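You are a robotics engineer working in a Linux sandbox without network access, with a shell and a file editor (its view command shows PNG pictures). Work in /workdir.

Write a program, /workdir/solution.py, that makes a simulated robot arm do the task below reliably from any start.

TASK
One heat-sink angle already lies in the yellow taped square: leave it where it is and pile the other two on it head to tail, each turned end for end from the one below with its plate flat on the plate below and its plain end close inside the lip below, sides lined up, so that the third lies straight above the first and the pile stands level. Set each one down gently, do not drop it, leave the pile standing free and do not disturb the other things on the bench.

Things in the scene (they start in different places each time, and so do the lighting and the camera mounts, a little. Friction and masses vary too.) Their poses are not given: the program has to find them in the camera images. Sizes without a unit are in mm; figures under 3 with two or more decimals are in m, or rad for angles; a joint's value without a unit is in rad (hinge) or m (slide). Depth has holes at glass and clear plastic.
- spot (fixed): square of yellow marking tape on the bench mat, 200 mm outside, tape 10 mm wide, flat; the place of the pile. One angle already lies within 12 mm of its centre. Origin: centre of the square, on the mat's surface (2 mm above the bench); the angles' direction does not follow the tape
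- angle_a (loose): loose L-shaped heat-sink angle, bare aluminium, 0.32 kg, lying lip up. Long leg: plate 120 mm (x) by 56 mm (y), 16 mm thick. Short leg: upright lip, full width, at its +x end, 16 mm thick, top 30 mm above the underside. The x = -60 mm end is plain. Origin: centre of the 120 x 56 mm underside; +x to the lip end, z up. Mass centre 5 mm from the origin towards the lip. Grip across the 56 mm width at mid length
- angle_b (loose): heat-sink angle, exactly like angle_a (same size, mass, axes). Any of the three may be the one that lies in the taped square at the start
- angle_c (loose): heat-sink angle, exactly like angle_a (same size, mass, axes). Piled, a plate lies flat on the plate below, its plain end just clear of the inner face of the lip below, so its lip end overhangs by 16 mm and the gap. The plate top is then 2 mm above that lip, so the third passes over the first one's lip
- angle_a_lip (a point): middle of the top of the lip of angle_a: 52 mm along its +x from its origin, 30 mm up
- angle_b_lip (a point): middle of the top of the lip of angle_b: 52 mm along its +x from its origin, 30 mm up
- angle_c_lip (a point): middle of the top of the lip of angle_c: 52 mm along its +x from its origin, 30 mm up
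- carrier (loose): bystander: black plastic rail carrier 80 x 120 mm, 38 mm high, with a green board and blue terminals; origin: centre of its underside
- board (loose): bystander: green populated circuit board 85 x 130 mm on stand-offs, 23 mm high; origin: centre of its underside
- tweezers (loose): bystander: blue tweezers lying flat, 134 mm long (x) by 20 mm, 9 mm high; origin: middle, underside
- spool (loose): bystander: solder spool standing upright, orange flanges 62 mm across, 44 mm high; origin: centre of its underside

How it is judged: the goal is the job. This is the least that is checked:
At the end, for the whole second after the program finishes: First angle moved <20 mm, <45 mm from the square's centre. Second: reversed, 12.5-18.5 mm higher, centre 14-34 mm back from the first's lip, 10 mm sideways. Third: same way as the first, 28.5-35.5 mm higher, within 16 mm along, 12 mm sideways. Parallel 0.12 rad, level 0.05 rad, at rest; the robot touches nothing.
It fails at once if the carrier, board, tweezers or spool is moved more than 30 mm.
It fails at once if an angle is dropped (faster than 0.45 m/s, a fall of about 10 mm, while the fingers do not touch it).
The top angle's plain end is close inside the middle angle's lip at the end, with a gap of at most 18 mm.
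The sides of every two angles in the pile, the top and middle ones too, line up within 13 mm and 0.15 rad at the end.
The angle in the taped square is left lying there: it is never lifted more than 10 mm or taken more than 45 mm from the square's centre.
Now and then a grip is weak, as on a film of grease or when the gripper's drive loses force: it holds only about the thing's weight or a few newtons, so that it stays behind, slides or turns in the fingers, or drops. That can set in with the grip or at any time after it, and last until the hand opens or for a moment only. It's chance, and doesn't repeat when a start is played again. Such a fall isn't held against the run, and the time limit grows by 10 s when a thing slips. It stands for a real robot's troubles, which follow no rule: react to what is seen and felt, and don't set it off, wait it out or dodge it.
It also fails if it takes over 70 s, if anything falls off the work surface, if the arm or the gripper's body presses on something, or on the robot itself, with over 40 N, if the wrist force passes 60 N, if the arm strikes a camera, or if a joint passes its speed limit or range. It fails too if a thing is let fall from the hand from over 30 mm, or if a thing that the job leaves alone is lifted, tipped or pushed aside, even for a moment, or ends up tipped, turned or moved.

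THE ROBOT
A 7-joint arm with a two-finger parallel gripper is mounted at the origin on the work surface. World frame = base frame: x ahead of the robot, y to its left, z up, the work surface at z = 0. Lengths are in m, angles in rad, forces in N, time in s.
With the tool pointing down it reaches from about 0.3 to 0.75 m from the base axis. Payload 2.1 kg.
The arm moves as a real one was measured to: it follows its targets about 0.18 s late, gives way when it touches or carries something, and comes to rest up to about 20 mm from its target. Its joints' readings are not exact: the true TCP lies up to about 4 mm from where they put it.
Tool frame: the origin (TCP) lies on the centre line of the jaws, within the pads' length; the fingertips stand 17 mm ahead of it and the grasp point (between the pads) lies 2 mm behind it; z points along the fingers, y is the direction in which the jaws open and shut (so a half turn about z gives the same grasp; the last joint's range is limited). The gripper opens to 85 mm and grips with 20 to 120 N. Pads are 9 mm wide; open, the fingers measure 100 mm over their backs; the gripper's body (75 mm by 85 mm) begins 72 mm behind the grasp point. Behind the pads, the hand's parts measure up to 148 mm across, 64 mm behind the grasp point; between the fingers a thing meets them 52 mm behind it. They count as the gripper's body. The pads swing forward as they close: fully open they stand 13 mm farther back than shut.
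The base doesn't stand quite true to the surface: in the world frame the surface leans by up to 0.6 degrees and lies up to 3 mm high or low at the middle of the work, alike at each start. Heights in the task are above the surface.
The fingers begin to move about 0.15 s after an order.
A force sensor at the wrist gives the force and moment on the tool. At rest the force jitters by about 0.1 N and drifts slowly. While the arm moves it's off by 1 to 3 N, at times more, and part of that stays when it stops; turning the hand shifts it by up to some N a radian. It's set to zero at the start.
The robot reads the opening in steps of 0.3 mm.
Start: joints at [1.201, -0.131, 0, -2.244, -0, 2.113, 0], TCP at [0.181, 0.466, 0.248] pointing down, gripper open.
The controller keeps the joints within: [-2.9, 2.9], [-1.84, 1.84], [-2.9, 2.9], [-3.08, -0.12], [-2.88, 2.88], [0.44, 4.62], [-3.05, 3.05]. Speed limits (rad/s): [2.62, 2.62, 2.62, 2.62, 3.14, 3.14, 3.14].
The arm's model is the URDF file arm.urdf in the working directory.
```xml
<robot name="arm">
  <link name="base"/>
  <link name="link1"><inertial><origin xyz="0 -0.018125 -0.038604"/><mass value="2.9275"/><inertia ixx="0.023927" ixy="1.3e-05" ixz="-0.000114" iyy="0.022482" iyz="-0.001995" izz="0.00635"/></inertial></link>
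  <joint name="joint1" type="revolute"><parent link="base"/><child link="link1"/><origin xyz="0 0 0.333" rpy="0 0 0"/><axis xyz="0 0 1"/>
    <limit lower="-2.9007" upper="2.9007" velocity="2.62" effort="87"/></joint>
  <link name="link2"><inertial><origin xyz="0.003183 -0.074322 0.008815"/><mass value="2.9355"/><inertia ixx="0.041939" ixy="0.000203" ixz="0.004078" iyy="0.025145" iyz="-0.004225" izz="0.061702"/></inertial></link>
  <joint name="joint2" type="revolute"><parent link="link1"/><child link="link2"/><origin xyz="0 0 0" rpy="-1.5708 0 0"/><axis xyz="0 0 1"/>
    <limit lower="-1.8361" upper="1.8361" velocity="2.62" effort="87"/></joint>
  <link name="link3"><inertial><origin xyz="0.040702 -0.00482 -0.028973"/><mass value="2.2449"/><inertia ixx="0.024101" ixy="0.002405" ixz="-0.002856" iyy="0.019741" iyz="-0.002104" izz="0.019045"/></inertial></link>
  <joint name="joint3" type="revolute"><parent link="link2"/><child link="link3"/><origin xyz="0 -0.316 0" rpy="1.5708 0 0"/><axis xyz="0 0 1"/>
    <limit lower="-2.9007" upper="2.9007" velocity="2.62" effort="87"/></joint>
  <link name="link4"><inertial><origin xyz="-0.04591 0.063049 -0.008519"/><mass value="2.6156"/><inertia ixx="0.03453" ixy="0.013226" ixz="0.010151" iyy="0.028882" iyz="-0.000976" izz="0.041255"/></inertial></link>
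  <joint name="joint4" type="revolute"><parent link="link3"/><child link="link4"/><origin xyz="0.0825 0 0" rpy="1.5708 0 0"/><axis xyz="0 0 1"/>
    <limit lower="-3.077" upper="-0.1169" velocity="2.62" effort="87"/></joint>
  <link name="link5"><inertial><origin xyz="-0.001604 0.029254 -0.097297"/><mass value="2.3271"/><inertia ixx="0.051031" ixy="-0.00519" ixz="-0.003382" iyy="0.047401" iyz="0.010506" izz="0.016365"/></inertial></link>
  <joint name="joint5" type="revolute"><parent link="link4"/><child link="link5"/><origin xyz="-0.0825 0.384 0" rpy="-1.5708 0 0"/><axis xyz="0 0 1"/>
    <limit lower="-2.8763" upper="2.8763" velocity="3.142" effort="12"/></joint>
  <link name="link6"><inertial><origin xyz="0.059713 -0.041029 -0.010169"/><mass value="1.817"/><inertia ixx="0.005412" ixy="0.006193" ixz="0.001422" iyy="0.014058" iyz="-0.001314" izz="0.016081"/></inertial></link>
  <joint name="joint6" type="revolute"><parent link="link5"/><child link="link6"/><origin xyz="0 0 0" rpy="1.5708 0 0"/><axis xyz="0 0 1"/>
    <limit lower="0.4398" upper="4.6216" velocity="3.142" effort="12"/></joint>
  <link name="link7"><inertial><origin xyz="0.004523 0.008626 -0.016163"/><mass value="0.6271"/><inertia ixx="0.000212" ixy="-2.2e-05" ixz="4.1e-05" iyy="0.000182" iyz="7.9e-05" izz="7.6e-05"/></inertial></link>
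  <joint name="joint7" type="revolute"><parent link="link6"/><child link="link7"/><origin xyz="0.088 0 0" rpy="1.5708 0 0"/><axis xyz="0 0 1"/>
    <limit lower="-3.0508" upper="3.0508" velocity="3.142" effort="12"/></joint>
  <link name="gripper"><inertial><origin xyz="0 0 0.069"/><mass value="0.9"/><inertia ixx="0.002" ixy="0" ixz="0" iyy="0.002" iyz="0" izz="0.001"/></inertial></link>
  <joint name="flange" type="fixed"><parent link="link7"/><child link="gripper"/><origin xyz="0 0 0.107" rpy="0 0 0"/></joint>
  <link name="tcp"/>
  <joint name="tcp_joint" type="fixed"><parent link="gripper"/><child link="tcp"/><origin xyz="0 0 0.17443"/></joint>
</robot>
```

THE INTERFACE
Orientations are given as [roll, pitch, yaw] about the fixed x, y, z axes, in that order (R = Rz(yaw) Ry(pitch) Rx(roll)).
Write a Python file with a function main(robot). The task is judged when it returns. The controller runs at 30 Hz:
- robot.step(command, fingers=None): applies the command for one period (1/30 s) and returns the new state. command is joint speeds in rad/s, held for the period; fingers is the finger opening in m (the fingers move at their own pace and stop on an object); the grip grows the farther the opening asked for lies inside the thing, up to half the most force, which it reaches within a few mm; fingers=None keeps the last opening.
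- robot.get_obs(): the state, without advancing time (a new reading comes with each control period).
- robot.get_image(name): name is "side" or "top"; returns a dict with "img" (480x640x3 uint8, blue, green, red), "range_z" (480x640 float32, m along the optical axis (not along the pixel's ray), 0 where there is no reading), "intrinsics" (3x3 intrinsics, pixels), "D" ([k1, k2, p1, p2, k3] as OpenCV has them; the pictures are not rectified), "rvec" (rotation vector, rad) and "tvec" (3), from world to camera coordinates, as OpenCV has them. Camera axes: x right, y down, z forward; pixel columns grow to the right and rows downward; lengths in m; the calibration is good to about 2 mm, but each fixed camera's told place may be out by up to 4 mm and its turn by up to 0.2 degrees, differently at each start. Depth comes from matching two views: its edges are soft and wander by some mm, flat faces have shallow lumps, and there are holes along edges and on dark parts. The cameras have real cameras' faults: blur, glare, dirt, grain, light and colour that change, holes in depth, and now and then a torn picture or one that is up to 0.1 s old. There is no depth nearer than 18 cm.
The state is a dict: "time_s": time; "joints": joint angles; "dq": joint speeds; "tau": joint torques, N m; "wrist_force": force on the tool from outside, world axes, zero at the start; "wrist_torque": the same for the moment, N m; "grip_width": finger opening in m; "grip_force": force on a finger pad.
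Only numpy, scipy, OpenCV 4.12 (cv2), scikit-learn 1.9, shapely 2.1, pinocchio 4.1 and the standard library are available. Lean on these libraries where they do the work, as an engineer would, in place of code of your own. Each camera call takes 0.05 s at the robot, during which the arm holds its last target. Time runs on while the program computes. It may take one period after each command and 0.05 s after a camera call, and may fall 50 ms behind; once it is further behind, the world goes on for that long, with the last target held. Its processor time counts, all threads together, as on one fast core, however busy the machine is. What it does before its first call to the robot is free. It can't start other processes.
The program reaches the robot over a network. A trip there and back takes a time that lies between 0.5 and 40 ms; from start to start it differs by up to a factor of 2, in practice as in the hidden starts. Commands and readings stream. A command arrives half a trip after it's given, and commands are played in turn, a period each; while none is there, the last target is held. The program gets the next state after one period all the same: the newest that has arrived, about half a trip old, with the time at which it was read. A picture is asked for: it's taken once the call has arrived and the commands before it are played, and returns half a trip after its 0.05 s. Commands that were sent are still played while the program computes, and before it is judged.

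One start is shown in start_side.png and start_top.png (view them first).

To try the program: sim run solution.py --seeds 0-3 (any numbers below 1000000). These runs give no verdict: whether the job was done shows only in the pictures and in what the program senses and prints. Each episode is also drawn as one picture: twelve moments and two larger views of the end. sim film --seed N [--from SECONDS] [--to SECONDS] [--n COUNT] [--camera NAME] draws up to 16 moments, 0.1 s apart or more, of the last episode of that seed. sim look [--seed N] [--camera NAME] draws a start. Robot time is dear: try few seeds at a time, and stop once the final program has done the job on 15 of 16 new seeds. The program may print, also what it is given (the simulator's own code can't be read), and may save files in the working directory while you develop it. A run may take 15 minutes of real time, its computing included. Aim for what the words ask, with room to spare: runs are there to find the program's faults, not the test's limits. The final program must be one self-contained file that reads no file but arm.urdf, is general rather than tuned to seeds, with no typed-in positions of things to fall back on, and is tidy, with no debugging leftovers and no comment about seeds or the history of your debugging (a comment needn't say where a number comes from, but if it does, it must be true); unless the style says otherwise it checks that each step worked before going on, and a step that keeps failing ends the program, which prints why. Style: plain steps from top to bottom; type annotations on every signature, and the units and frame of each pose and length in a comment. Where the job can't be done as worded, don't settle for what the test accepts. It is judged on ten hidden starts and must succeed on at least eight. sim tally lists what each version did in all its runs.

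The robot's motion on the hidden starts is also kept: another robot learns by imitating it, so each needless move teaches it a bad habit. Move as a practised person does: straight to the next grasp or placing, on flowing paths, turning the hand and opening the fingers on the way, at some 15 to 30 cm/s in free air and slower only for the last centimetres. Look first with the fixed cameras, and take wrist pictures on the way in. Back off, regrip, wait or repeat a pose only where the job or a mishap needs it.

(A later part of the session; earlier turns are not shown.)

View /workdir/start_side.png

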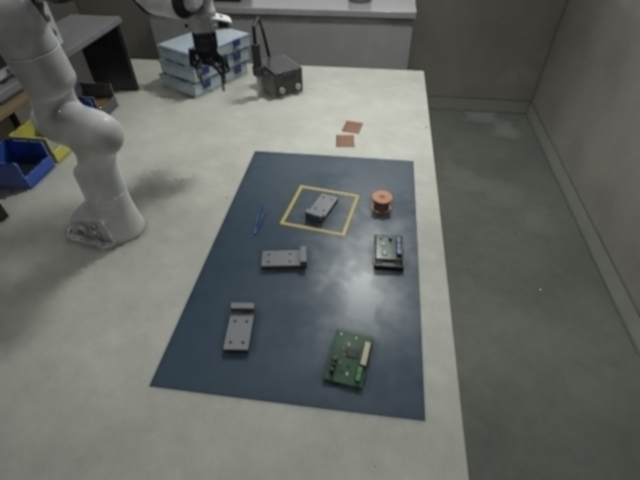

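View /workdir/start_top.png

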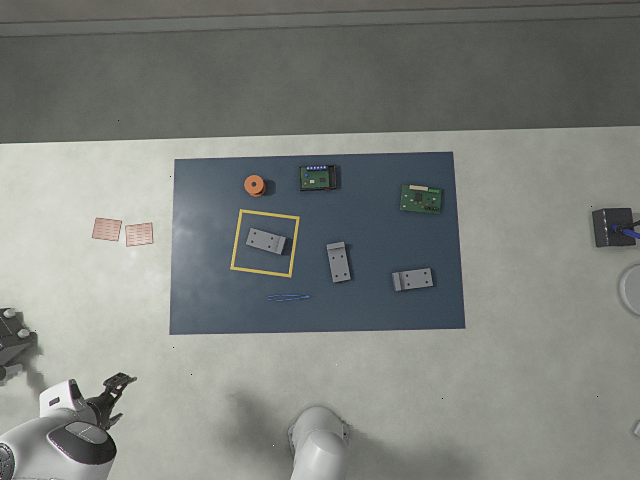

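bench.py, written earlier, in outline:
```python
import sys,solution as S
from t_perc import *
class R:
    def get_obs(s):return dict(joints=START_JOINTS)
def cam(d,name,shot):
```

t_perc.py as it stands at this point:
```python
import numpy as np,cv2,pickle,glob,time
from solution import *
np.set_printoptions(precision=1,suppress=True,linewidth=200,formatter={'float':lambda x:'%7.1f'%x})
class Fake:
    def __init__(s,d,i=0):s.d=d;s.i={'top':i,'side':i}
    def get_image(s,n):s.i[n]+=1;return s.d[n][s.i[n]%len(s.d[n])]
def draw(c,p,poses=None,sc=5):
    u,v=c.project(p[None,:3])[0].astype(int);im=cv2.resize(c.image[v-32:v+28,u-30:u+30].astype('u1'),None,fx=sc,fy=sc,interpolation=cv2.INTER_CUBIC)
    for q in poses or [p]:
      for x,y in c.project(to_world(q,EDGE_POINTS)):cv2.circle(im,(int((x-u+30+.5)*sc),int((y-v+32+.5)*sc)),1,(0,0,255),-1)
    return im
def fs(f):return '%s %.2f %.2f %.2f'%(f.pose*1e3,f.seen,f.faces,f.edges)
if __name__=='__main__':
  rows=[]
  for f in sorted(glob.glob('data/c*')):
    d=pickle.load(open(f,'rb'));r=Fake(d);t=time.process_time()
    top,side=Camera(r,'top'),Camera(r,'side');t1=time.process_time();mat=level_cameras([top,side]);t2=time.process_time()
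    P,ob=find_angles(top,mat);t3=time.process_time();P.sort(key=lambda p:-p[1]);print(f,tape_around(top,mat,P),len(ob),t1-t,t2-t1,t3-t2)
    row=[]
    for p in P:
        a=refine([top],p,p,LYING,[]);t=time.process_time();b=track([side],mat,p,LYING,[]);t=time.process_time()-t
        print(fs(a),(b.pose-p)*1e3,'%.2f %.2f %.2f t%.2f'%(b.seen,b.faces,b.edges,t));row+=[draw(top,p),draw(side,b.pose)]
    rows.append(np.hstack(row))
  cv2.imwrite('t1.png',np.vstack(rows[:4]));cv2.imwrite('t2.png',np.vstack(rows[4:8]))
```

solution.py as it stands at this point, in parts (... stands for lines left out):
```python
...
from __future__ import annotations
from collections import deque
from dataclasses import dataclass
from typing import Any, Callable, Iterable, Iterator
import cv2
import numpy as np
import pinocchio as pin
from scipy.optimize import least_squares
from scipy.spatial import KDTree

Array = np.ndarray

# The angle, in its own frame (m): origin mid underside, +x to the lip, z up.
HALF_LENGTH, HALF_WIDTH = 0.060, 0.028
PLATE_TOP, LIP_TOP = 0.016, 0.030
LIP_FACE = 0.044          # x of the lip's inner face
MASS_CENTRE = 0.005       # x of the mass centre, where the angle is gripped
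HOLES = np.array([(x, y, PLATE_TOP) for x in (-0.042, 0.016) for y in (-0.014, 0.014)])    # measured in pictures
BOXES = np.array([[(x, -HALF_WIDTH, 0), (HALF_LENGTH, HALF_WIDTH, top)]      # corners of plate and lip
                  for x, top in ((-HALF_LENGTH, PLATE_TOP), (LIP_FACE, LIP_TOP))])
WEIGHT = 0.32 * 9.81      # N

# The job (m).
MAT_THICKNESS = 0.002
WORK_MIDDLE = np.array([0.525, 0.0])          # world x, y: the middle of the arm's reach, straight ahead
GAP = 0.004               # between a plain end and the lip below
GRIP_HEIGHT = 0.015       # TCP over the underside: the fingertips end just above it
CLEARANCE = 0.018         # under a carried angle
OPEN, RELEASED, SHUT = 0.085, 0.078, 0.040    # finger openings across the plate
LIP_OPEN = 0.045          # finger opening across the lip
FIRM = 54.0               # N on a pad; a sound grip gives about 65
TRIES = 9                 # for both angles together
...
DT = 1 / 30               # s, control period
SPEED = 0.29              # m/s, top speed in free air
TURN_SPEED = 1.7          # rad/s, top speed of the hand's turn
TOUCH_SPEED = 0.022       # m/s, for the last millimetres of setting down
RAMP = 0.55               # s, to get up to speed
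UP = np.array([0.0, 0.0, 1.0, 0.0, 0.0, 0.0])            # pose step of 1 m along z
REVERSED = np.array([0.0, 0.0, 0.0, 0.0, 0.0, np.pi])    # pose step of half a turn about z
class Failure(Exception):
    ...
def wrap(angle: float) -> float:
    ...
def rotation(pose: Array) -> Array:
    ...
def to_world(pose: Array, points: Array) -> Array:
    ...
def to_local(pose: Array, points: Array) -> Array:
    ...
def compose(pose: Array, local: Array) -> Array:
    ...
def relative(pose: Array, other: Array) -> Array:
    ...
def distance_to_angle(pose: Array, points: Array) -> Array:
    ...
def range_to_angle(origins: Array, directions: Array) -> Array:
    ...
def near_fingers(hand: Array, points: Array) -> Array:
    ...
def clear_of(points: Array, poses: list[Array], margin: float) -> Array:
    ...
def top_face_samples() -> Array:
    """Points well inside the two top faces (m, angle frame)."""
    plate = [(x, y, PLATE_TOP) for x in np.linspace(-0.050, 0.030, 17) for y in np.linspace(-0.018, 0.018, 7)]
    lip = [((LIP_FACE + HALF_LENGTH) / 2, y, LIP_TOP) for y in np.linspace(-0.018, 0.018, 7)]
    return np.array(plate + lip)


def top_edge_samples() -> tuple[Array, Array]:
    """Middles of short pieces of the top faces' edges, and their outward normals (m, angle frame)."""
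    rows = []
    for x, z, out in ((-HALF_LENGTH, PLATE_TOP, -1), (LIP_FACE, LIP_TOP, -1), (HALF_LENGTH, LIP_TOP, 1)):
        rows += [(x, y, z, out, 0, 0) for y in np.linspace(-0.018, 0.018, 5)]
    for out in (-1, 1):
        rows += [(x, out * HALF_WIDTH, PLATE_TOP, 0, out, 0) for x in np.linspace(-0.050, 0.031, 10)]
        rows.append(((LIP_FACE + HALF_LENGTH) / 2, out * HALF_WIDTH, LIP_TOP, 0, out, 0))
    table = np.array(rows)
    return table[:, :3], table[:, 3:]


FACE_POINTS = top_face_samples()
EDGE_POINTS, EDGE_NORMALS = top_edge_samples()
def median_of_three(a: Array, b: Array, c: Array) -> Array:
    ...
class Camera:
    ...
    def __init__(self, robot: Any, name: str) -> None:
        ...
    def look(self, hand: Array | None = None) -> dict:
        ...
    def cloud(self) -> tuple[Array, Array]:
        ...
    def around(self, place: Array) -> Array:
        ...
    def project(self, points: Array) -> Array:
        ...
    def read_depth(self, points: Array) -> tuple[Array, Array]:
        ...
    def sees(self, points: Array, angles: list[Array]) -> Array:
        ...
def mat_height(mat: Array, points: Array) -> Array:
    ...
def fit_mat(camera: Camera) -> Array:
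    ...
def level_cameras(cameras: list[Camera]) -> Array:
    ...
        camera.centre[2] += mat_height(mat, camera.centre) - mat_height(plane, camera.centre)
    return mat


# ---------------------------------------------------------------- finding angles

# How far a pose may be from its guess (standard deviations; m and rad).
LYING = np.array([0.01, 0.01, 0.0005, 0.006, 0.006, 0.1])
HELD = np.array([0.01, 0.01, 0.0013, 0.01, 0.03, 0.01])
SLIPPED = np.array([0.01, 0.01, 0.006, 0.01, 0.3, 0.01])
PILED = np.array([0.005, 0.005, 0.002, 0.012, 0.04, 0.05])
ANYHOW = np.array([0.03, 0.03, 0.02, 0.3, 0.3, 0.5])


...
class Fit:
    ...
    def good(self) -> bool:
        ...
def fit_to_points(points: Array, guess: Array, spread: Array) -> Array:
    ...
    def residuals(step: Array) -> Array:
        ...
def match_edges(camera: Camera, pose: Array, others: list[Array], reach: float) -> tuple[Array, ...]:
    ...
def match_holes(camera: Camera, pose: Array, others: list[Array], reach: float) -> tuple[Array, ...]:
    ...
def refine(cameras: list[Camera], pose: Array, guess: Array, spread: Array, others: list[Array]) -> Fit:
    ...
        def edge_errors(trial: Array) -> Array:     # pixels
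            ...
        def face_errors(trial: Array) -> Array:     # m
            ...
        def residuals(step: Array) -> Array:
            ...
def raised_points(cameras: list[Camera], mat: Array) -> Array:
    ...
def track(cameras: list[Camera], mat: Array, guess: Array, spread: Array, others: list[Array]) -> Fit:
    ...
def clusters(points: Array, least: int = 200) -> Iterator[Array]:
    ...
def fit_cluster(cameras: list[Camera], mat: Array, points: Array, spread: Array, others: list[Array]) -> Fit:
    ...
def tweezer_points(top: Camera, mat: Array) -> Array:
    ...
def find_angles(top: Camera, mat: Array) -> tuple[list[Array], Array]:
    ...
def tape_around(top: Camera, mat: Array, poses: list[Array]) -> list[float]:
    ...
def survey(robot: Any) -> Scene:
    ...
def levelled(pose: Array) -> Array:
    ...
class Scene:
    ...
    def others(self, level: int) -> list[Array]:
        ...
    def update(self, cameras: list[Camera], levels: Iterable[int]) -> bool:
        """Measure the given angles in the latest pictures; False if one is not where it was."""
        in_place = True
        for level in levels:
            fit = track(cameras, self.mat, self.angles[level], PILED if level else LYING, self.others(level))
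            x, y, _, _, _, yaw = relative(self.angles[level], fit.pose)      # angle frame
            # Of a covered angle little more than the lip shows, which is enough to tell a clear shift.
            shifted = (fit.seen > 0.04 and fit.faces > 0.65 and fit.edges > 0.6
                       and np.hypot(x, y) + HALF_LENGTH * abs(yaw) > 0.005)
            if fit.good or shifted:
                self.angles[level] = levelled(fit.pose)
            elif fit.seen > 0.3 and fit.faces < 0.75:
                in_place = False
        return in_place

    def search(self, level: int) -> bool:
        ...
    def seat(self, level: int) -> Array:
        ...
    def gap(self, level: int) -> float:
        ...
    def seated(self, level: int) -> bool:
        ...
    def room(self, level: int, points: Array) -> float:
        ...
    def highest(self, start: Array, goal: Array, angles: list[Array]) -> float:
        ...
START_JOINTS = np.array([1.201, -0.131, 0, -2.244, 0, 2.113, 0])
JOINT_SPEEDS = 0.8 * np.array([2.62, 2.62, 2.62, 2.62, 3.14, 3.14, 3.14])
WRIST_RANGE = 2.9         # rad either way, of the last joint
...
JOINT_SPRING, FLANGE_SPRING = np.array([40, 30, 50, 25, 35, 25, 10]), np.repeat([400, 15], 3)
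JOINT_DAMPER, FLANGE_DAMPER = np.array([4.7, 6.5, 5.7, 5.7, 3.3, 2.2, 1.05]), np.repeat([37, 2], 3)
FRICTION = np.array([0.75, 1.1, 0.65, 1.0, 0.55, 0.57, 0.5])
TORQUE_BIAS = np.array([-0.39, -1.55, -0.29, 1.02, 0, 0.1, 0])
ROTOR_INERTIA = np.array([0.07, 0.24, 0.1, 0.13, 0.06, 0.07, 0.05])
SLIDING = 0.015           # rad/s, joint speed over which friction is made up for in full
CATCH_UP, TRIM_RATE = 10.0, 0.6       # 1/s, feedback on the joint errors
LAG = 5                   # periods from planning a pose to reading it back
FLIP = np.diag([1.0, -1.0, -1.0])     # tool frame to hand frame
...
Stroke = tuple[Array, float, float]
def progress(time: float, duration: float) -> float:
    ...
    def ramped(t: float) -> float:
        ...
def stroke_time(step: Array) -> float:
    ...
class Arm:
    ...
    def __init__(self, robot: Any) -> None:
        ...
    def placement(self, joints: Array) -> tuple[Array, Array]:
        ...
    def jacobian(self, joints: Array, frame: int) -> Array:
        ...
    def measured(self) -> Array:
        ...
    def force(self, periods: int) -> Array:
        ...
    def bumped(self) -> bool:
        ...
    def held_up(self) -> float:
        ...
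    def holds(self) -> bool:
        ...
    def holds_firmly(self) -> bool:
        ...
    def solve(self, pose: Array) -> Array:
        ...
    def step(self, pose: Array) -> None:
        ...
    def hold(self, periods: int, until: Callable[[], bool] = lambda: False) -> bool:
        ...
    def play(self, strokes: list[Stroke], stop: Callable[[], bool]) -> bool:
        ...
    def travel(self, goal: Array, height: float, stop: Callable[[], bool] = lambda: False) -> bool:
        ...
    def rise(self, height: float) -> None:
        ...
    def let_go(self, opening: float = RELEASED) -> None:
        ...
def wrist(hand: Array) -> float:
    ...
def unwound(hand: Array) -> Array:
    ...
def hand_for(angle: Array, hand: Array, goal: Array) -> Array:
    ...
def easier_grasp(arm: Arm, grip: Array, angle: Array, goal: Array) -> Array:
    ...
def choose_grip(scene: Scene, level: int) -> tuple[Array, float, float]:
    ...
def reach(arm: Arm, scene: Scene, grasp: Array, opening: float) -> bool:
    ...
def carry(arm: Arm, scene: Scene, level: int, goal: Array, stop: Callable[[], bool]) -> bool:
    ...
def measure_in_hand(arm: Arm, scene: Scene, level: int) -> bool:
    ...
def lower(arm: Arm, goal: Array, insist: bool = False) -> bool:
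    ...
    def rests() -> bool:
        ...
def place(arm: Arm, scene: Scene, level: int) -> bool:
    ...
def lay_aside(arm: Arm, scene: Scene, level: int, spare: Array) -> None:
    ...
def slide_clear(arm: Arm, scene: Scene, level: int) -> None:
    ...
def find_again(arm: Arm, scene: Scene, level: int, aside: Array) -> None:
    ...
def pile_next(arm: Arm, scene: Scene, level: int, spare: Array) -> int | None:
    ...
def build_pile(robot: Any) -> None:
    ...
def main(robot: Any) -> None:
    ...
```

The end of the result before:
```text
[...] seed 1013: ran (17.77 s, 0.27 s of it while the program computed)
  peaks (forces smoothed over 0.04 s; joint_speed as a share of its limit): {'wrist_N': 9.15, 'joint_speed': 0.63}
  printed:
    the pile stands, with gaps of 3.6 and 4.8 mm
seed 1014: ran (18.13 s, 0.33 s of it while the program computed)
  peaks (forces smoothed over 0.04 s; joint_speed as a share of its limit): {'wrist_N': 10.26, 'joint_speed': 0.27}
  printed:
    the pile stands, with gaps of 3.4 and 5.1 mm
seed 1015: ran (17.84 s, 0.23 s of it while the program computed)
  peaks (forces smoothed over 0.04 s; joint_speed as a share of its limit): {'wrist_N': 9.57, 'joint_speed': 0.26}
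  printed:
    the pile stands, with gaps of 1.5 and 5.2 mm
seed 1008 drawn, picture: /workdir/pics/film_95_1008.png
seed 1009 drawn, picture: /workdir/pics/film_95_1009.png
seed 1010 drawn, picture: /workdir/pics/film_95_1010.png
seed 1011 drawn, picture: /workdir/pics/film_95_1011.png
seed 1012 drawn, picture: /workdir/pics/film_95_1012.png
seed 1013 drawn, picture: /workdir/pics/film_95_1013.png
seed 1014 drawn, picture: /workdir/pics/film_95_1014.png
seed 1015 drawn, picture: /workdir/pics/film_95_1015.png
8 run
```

```bash
cd /workdir; python - <<'E'
import cv2,glob,numpy as np
T=[]
for f in sorted(glob.glob('pics/film_*_10[01][0-9].png'),key=lambda f:f[-8:]):
    im=cv2.imread(f);h=im.shape[0]-450
    a=im[h+130:h+330,130:450];b=im[h+130:h+290,600+240:600+400]
    t=np.hstack([cv2.resize(a,None,fx=1.2,fy=1.2,interpolation=cv2.INTER_CUBIC),cv2.resize(im[h+150:h+246,850:946],(240,240),interpolation=cv2.INTER_CUBIC)]);cv2.putText(t,f[-8:-4],(5,20),0,.7,(0,0,255),2);T.append(t)
T+=[T[0]*0]*2
cv2.imwrite('t1.png',np.vstack([np.hstack(T[i:i+3]) for i in range(0,18,3)]))
E
cp pics/film_95_1012.png t2.png; sim run dbg.py --seeds 1012 | grep -v drawn
```

View /workdir/t1.png

View /workdir/t2.png

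```text
seed 1012: ran (42.72 s, 0.85 s of it while the program computed)
  peaks (forces smoothed over 0.04 s; joint_speed as a share of its limit): {'wrist_N': 8.55, 'joint_speed': 0.59}
  printed:
     0.60 survey [533.4 233.3 0.8 -3.7] [622.0 -37.9 2.6 -1778.3] [488.8 -265.1 3.7 1492.9]
     3.90 reach True err [-0.8 -0.2 -0.1] grip 85.1 0
     6.47 carry True err [-0.3 0.2 -0.3] grip 52.8 67
     6.65    track ['side'] [1.2 0.8 1.9 -1.1 -1.5 -3.6] 0.52 0.96 1.00
     7.82 lower True [0.5 0.3 1.2 1.4 -3.0 -2.6]
    11.12 reach True err [-1.3 0.1 0.5] grip 85.1 0
    11.50    track ['top'] [-1.6 -2.3 -0.3 2.9 -0.8 -3.4] 1.00 0.98 1.00
    11.57    track ['top'] [1.1 2.9 -0.0 0.0 0.3 -64.8] 0.06 0.92 0.93
    angle 2 lies badly; going back to it
    13.16    cluster 1180 [514.9 235.7 16.7 -8.1 1.2 -3146.5] 1.00 0.99 0.98
    13.28    track ['top', 'side'] [-0.0 -0.2 0.3 1.4 -4.0 -7.3] 1.00 0.99 1.00
    13.32    track ['top', 'side'] [-0.1 -1.8 -0.2 1.2 -0.4 40.2] 0.06 0.95 0.67
    15.93 reach True err [0.5 0.8 0.5] grip 85.1 0
    17.16 carry True err [-0.2 -0.4 -1.5] grip 52.8 67
    17.34    track ['side'] [-1.2 0.9 2.1 -3.0 18.3 1.7] 0.56 0.89 1.00
    18.41 lower True [0.0 -0.1 1.6 -0.1 0.2 0.7]
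    21.71 reach True err [-1.3 0.2 0.6] grip 85.1 0
    22.09    track ['top'] [0.2 -1.7 -0.4 0.7 7.3 -0.9] 1.00 0.98 1.00
    22.15    track ['top'] [-0.5 -4.2 -0.0 -0.1 -0.0 71.1] 0.06 0.92 0.86
    angle 2 lies badly; going back to it
    23.73    cluster 1249 [514.3 239.3 17.0 -15.0 12.8 3072.6] 1.00 0.99 0.98
    23.85    track ['top', 'side'] [-0.5 -0.3 0.1 2.2 -0.0 5.8] 1.00 0.99 0.98
    23.91    track ['top', 'side'] [0.2 -0.2 -0.0 0.5 -0.6 6.2] 0.07 0.95 0.87
    26.54 reach True err [0.4 0.8 0.2] grip 85.1 0
    27.77 carry True err [0.2 0.6 -1.3] grip 52.8 67
    27.95    track ['side'] [-0.1 0.7 1.5 -4.9 23.2 -0.4] 0.52 0.96 1.00
    29.12 lower True [0.3 -0.1 1.3 0.6 -1.1 -2.1]
    32.42 reach True err [-1.3 0.2 0.3] grip 85.1 0
    32.79    track ['top'] [-1.1 -1.3 0.2 2.0 1.8 -1.3] 1.00 0.98 1.00
    32.85    track ['top'] [0.1 3.7 -0.0 0.0 0.3 -41.5] 0.06 0.92 1.00
    35.78 carry True err [0.6 0.7 -0.1] grip 52.8 66
    35.96    track ['side'] [-2.8 1.1 -0.3 1.1 16.6 -2.6] 0.50 0.94 1.00
    37.19 lower True [0.9 1.2 0.3 1.5 -3.3 -1.8]
    38.53    track ['side'] [2.2 -0.9 1.7 8.7 -11.0 10.3] 1.00 0.95 0.87
    the pile stands, with gaps of 2.9 and 5.1 mm
    38.53 END
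    41.34    track ['top'] [-0.3 2.0 -1.4 -0.2 -15.0 -16.3] 1.00 0.99 1.00
    RESULT gap1 2.9 y -3.2 yaw 40 | gap2 4.9 y -2.3 yaw -26 | 3on1 [1.9 -0.1 32.3 -0.2 -15.0 14.0]
1 run
```

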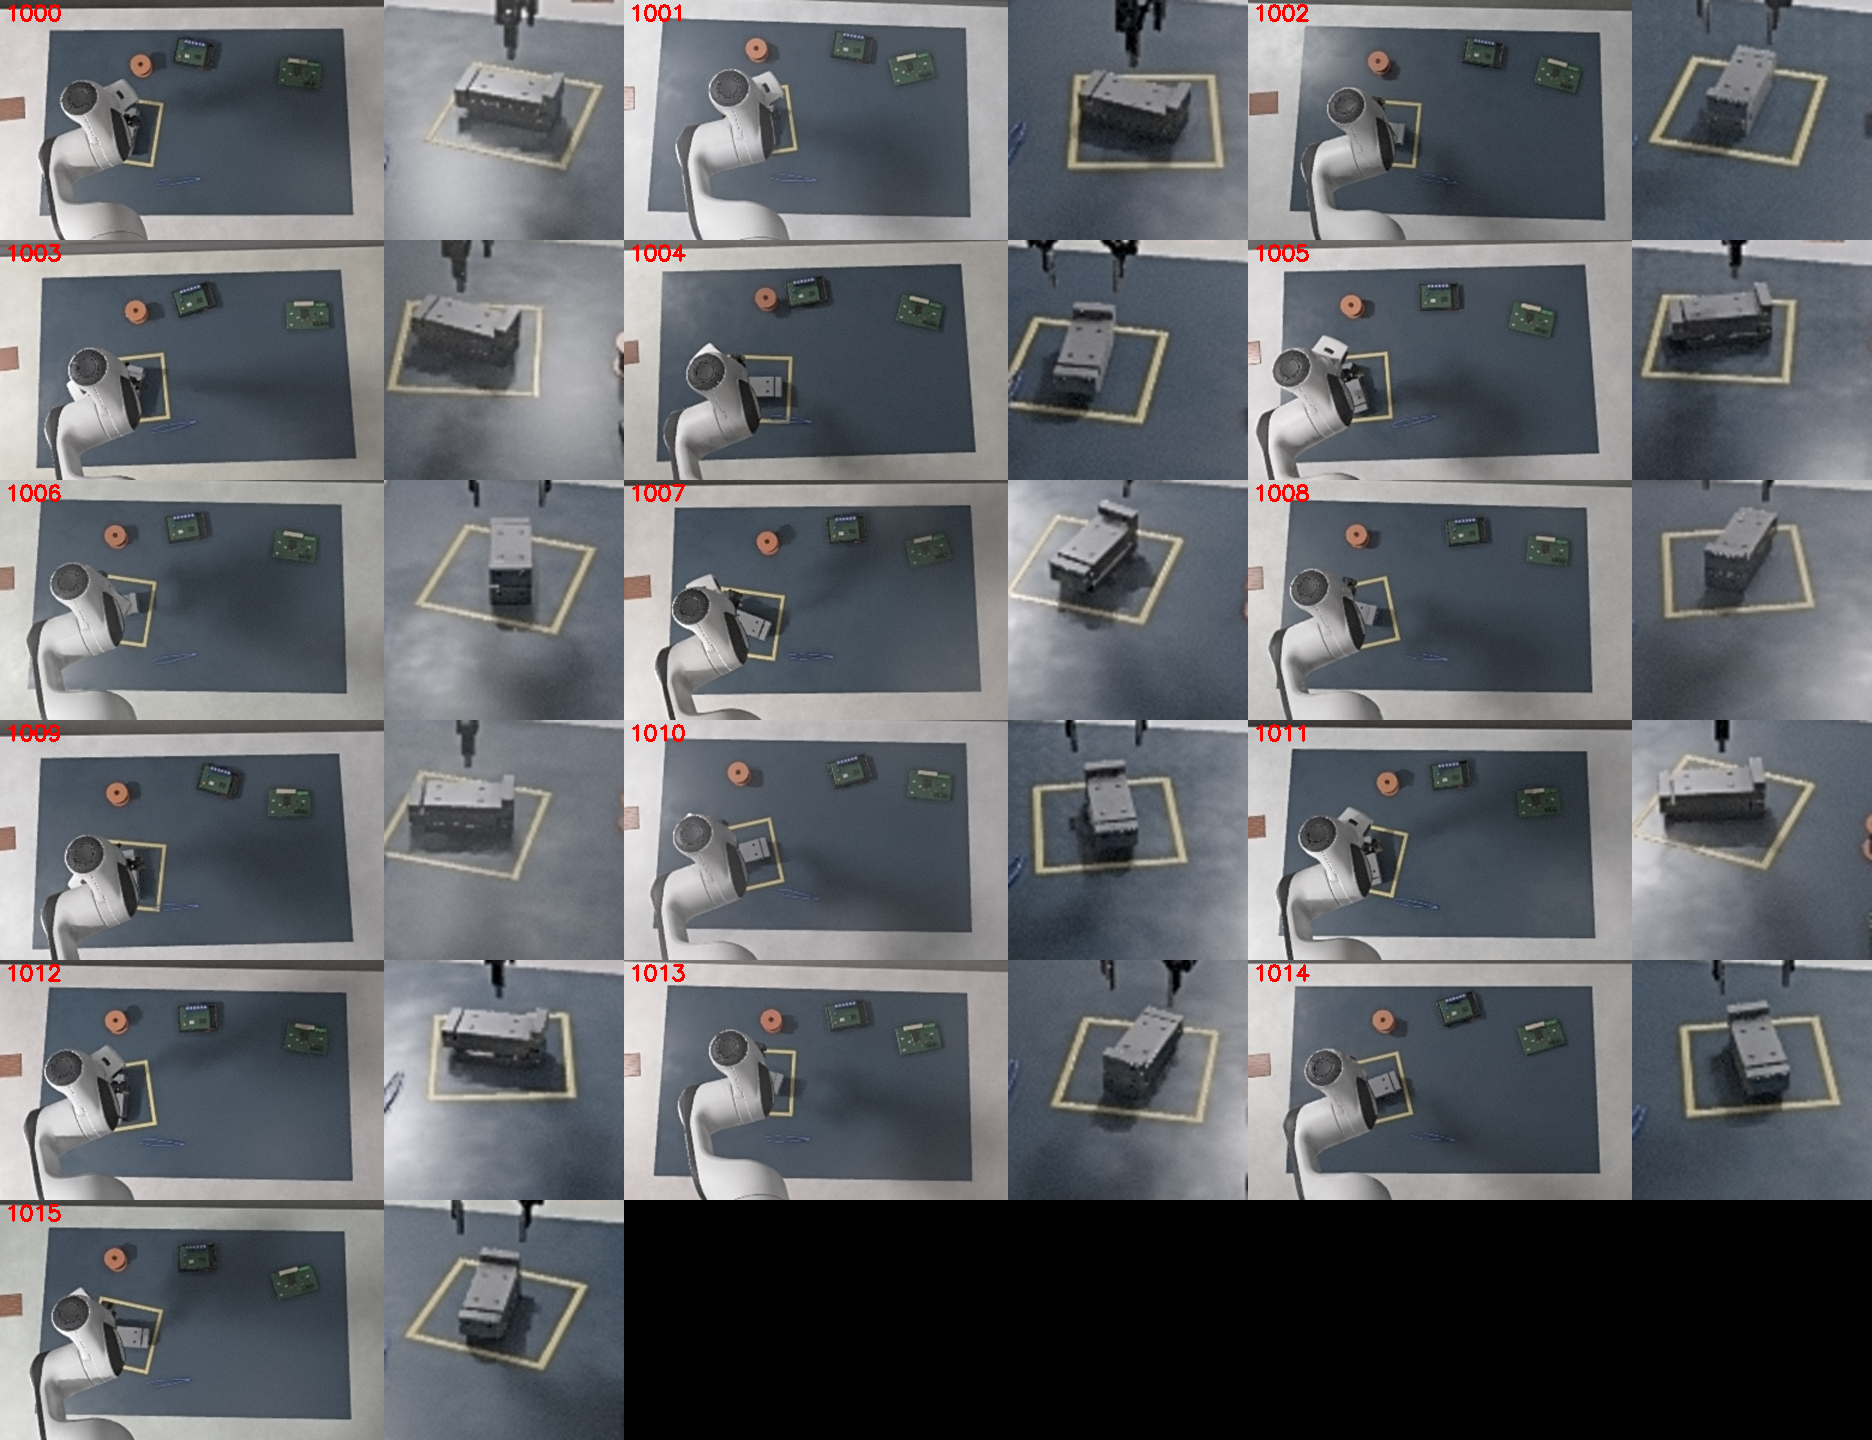

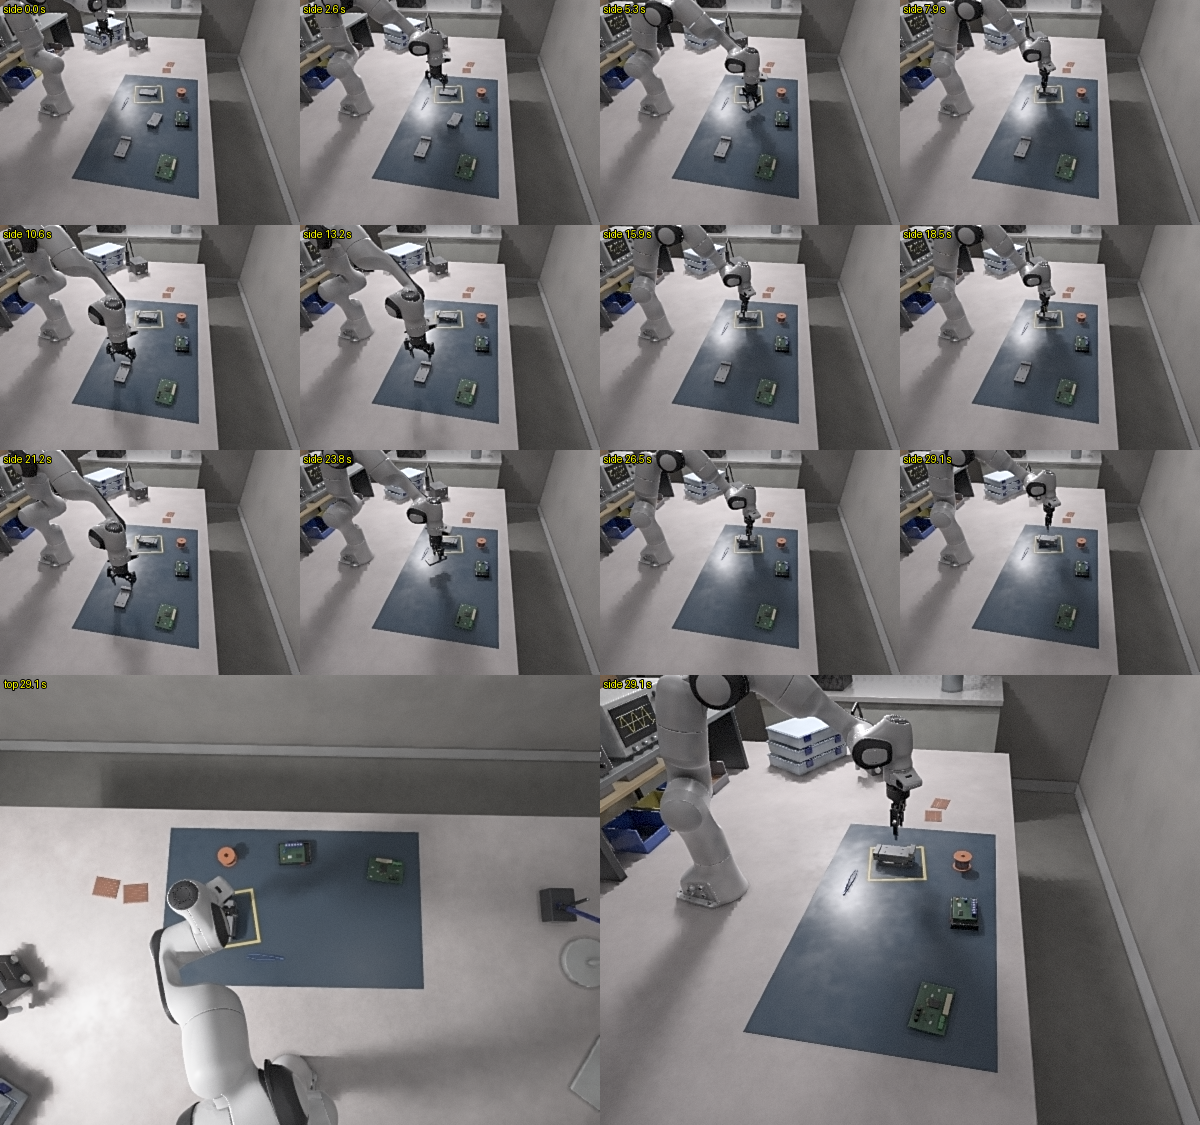

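```bash
cd /workdir; python - <<'E'
s=open('solution.py').read()
def rep(a,b):
    global s
    assert s.count(a)==1,(s.count(a),a)
    s=s.replace(a,b)
i=s.index("            x, y, _, _, _, yaw = relative(self.angles[level], fit.pose)");j=s.index("            if fit.good or shifted:")
s=s[:i]+'''            # Of a covered angle little more than the lip shows: enough to tell if that has clearly moved.
            moved = (to_world(fit.pose, LIP_MIDDLE) - to_world(self.angles[level], LIP_MIDDLE))[:2]
            shifted = fit.seen > 0.04 and fit.faces > 0.65 and fit.edges > 0.6 and np.linalg.norm(moved) > 0.004
'''+s[j:]
rep("0.0005, 0.006, 0.006, 0.1])","0.0005, 0.006, 0.006, 0.03])")
rep("MASS_CENTRE = 0.005 ","LIP_MIDDLE = np.array([0.052, 0.0, LIP_TOP])\nMASS_CENTRE = 0.005 ")
s=s.replace("(LIP_FACE + HALF_LENGTH) / 2","LIP_MIDDLE[0]")
open('solution.py','w').write(s)
E
cp log/r_* keep/; cat > b3.py <<'E'
from bench import *
for f in sorted(glob.glob('keep/r_*')):
    d=pickle.load(open(f,'rb'));o=[]
    for n,names,guess,spread,others,pose in d['fits']:
        if names==['top'] and spread[2]==.0005:
            c=cam(d,'top',[s for s in d['shots'][:n] if s['name']=='top'][-1]);g=d['a0'][0];b=track([c],d['mat'],g,LYING,others)
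            if b.seen>.04:o.append('%.1f/%.0f'%(np.linalg.norm((to_world(b.pose,LIP_MIDDLE)-to_world(g,LIP_MIDDLE))[:2])*1e3,relative(g,b.pose)[5]*1e3))
    if o:print(f,*o)
E
export OMP_NUM_THREADS=1; python b3.py; python t_perc.py | grep -v data | cut -c1-130 | head -9; awk 'length>120' solution.py; sim run solution.py --seeds 1012
```

```text
keep/r_498_198.pkl 0.5/-6
keep/r_532_197.pkl 1.4/3
keep/r_533_233.pkl 0.9/-16 1.2/9 0.5/-17
keep/r_544_217.pkl 0.9/1
keep/r_552_181.pkl 1.0/-14 0.6/-16
keep/r_562_192.pkl 1.3/-19
keep/r_571_219.pkl 0.5/-7
keep/r_576_239.pkl 0.8/5
keep/r_577_174.pkl 0.9/-5
keep/r_577_189.pkl 1.2/0
keep/r_592_208.pkl 1.4/-1
[  535.2   191.3    -0.0     0.3     2.3    96.4] 1.00 0.98 1.00 [   -5.0     1.3     0.2     2.4     0.9     2.2] 1.00 0.99 1.00 
[  546.6   -39.2     2.0    -0.5     2.1  1057.5] 1.00 0.99 1.00 [   -4.0     0.2     0.3     2.0     0.4    -0.0] 1.00 0.99 1.00 
[  504.2  -261.5     2.7    -0.3     0.5 -1817.5] 1.00 0.99 1.00 [   -3.8     0.4     0.2    -1.4     3.0     0.3] 1.00 0.99 1.00 
[  503.2   177.0    -0.7     0.1     1.6   323.8] 1.00 0.98 1.00 [    1.2     1.4     0.0     1.6     2.1    -8.2] 1.00 0.99 1.00 
[  592.1   -76.0     1.7     1.3    -2.6 -1555.4] 1.00 0.98 1.00 [   -0.0     1.9    -0.1     0.7     0.5    -6.2] 1.00 0.96 0.98 
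[  498.2  -271.8     3.5    -0.1     2.0  1373.7] 1.00 0.99 0.89 [    0.8     2.6     0.1     0.9     1.5    -3.7] 1.00 0.99 1.00 
[  571.8   191.2     1.3     0.8    -1.3 -1921.2] 1.00 0.99 1.00 [   -0.4    -6.1    -0.1     0.6    -1.6     3.4] 0.94 0.95 0.82 
[  571.4   -21.9     2.0     0.3     0.1  1487.6] 1.00 0.99 1.00 [   -0.8    -4.8    -0.2    -1.2     1.7     2.8] 1.00 0.99 0.89 
[  545.5  -305.1     3.7    -2.0    -0.8  -225.8] 1.00 0.98 0.98 [   -0.2    -4.3    -0.0     2.7     2.8     4.9] 1.00 0.98 1.00 
seed 1012: ran (21.0 s, 0.23 s of it while the program computed)
  peaks (forces smoothed over 0.04 s; joint_speed as a share of its limit): {'wrist_N': 8.5, 'joint_speed': 0.59}
  printed:
    angle 3 slips as it is lifted; gripping anew
    the pile stands, with gaps of 2.4 and 5.2 mm
seed 1012 drawn, picture: /workdir/pics/film_97_1012.png
1 run
```

```bash
cd /workdir; (sim run solution.py --seeds 2000-2007; sim run solution.py --seeds 2008-2015) | grep -v -e drawn -e printed: | sed 's/(forces smoothed.*limit)//'
python - <<'E'
import cv2,glob,numpy as np
T=[]
for f in sorted(glob.glob('pics/film_*_20[01][0-9].png'),key=lambda f:f[-8:]):
    im=cv2.imread(f);h=im.shape[0]-450
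    a=im[h+130:h+330,130:450]
    t=np.hstack([cv2.resize(a,None,fx=1.2,fy=1.2,interpolation=cv2.INTER_CUBIC),cv2.resize(im[h+150:h+246,850:946],(240,240),interpolation=cv2.INTER_CUBIC)]);cv2.putText(t,f[-8:-4],(5,20),0,.7,(0,0,255),2);T.append(t)
T+=[T[0]*0]*2
cv2.imwrite('t1.png',np.vstack([np.hstack(T[i:i+3]) for i in range(0,18,3)]))
E
sim tally | tail -15
```

View /workdir/t1.png

```text
seed 2000: ran (19.27 s, 0.28 s of it while the program computed)
  peaks : {'wrist_N': 8.72, 'joint_speed': 0.48}
    felt a jolt on the way, but the grip holds; going on
    the pile stands, with gaps of 4.1 and 2.0 mm
seed 2001: ran (18.57 s, 0.22 s of it while the program computed)
  peaks : {'wrist_N': 10.43, 'joint_speed': 0.68}
    the pile stands, with gaps of 5.3 and 4.0 mm
seed 2002: ran (19.68 s, 0.24 s of it while the program computed)
  peaks : {'wrist_N': 9.19, 'joint_speed': 0.69}
    felt a jolt on the way, but the grip holds; going on
    the pile stands, with gaps of 4.1 and 6.4 mm
seed 2003: ran (21.52 s, 0.23 s of it while the program computed)
  peaks : {'wrist_N': 9.32, 'joint_speed': 0.7}
    angle 3 slips as it is lifted; gripping anew
    the pile stands, with gaps of 4.1 and 4.1 mm
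seed 2004: ran (18.1 s, 0.22 s of it while the program computed)
  peaks : {'wrist_N': 9.62, 'joint_speed': 0.7}
    the pile stands, with gaps of 2.9 and 4.9 mm
seed 2005: ran (18.04 s, 0.33 s of it while the program computed)
  peaks : {'wrist_N': 10.17, 'joint_speed': 0.68}
    the pile stands, with gaps of 3.2 and 4.8 mm
seed 2006: ran (18.03 s, 0.38 s of it while the program computed)
  peaks : {'wrist_N': 8.95, 'joint_speed': 0.25}
    the pile stands, with gaps of 1.0 and 4.8 mm
seed 2007: ran (17.88 s, 0.23 s of it while the program computed)
  peaks : {'wrist_N': 10.37, 'joint_speed': 0.25}
    the pile stands, with gaps of 2.5 and 3.7 mm
8 run
seed 2008: ran (18.26 s, 0.24 s of it while the program computed)
  peaks : {'wrist_N': 10.32, 'joint_speed': 0.42}
    the pile stands, with gaps of 3.2 and 4.1 mm
seed 2009: ran (18.78 s, 0.24 s of it while the program computed)
  peaks : {'wrist_N': 8.87, 'joint_speed': 0.69}
    the pile stands, with gaps of 3.7 and 6.6 mm
seed 2010: ran (18.51 s, 0.27 s of it while the program computed)
  peaks : {'wrist_N': 9.82, 'joint_speed': 0.69}
    the pile stands, with gaps of 4.5 and 5.5 mm
seed 2011: ran (18.8 s, 0.48 s of it while the program computed)
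  peaks : {'wrist_N': 9.76, 'joint_speed': 0.68}
    the pile stands, with gaps of 4.2 and 6.0 mm
seed 2012: ran (18.18 s, 0.27 s of it while the program computed)
  peaks : {'wrist_N': 8.96, 'joint_speed': 0.7}
    the pile stands, with gaps of 4.4 and 6.1 mm
seed 2013: ran (18.17 s, 0.27 s of it while the program computed)
  peaks : {'wrist_N': 8.74, 'joint_speed': 0.37}
    the pile stands, with gaps of 4.5 and 7.2 mm
seed 2014: ran (18.71 s, 0.25 s of it while the program computed)
  peaks : {'wrist_N': 9.24, 'joint_speed': 0.69}
    the pile stands, with gaps of 3.6 and 5.0 mm
seed 2015: ran (17.68 s, 0.28 s of it while the program computed)
  peaks : {'wrist_N': 8.62, 'joint_speed': 0.39}
    the pile stands, with gaps of 4.7 and 5.6 mm
8 run
version 1, cap.py: 8 runs, on seeds 0-7; peak wrist force 0 N, highest fall 0 mm, largest shift of a thing to be left alone 0 mm
version 2, exp1.py: 3 runs, on seeds 0-2; peak wrist force 9 N, highest fall 0 mm, largest shift of a thing to be left alone 0 mm
version 3, dbg.py: 4 runs, on seeds 0-3; peak wrist force 10 N, highest fall 0 mm, largest shift of a thing to be left alone 0 mm
version 4, dbg.py: 12 runs, on seeds 4-15; peak wrist force 11 N, highest fall 0 mm, largest shift of a thing to be left alone 0 mm
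version 5, dbg.py: 8 runs, on seeds 6,16-22; peak wrist force 27 N, highest fall 38 mm, largest shift of a thing to be left alone 0 mm
version 6, dbg.py: 6 runs, on seeds 6,17,23-26; peak wrist force 10 N, highest fall 24 mm, largest shift of a thing to be left alone 0 mm
version 7, dbg.py: 3 runs, on seeds 6,17,25; peak wrist force 16 N, highest fall 154 mm, largest shift of a thing to be left alone 0 mm
version 8, dbg2.py: 3 runs, on seeds 27-29; peak wrist force 10 N, highest fall 6 mm, largest shift of a thing to be left alone 0 mm
version 9, sv.py: 30 runs, on seeds 200-229; peak wrist force 0 N, highest fall 0 mm, largest shift of a thing to be left alone 0 mm
version 10, dbg.py: 3 runs, on seeds 218,222,1012; peak wrist force 10 N, highest fall 0 mm, largest shift of a thing to be left alone 0 mm
version 11, solution.py: 16 runs, on seeds 1000-1015; peak wrist force 10 N, highest fall 0 mm, largest shift of a thing to be left alone 0 mm
version 12, solution.py as it stands: 17 runs, on seeds 1012,2000-2015; peak wrist force 10 N, highest fall 0 mm, largest shift of a thing to be left alone 0 mm
```

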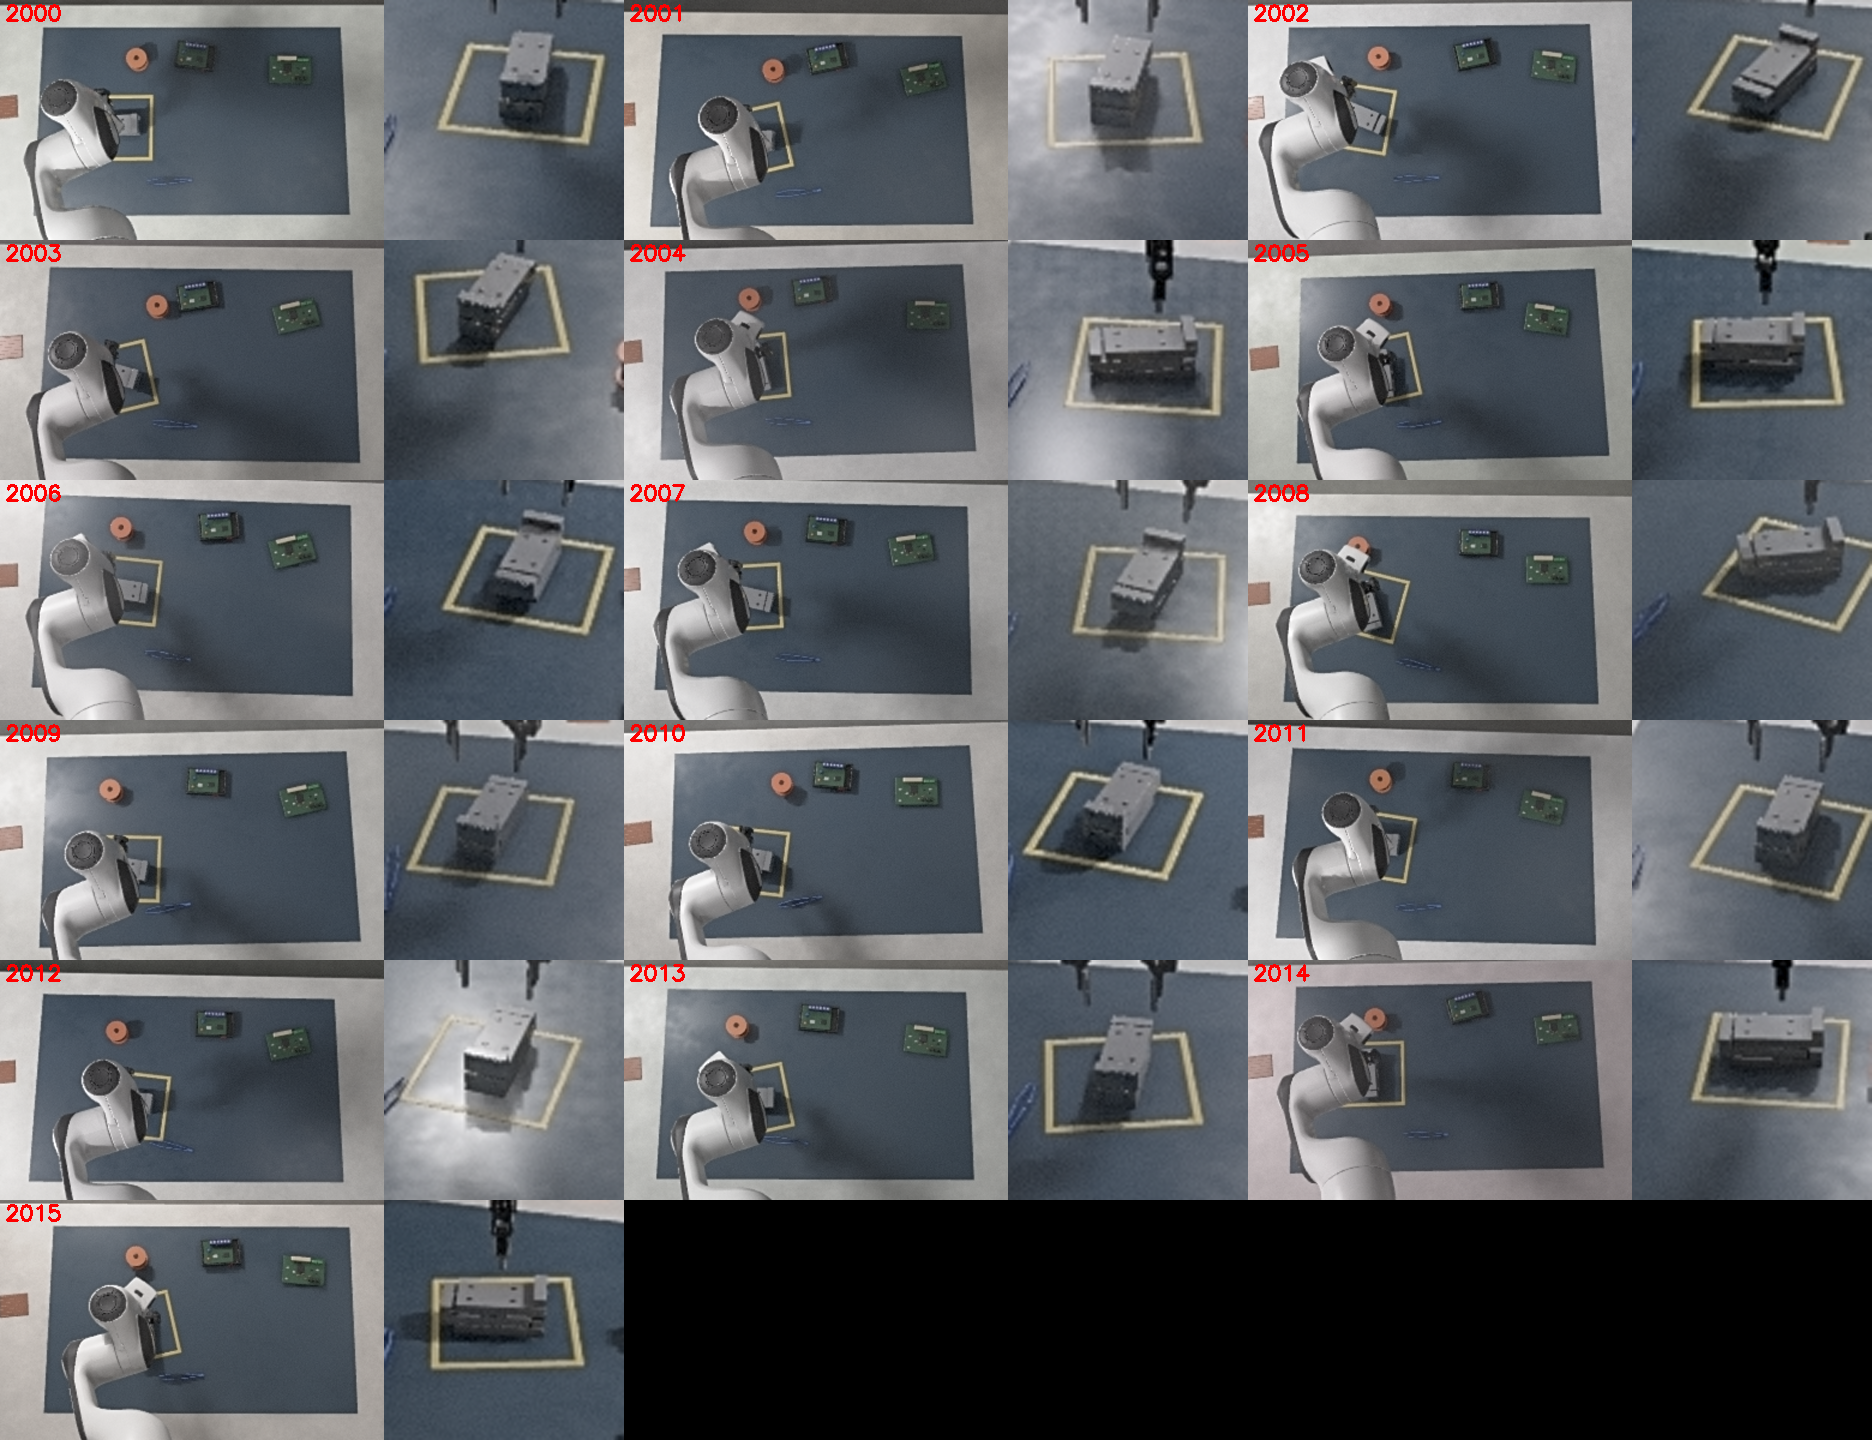

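```bash
cd /workdir; find . -maxdepth 1 -name '*.py' ! -name solution.py -delete; rm -rf data log keep __pycache__ t1.png t2.png s1.png; ls; grep -n -i -e seed -e debug -e 'open(' solution.py; sim tally | tail -1
```

```text
arm.urdf
pics
solution.py
start_side.png
start_top.png
version 12, solution.py as it stands: 17 runs, on seeds 1012,2000-2015; peak wrist force 10 N, highest fall 0 mm, largest shift of a thing to be left alone 0 mm
```

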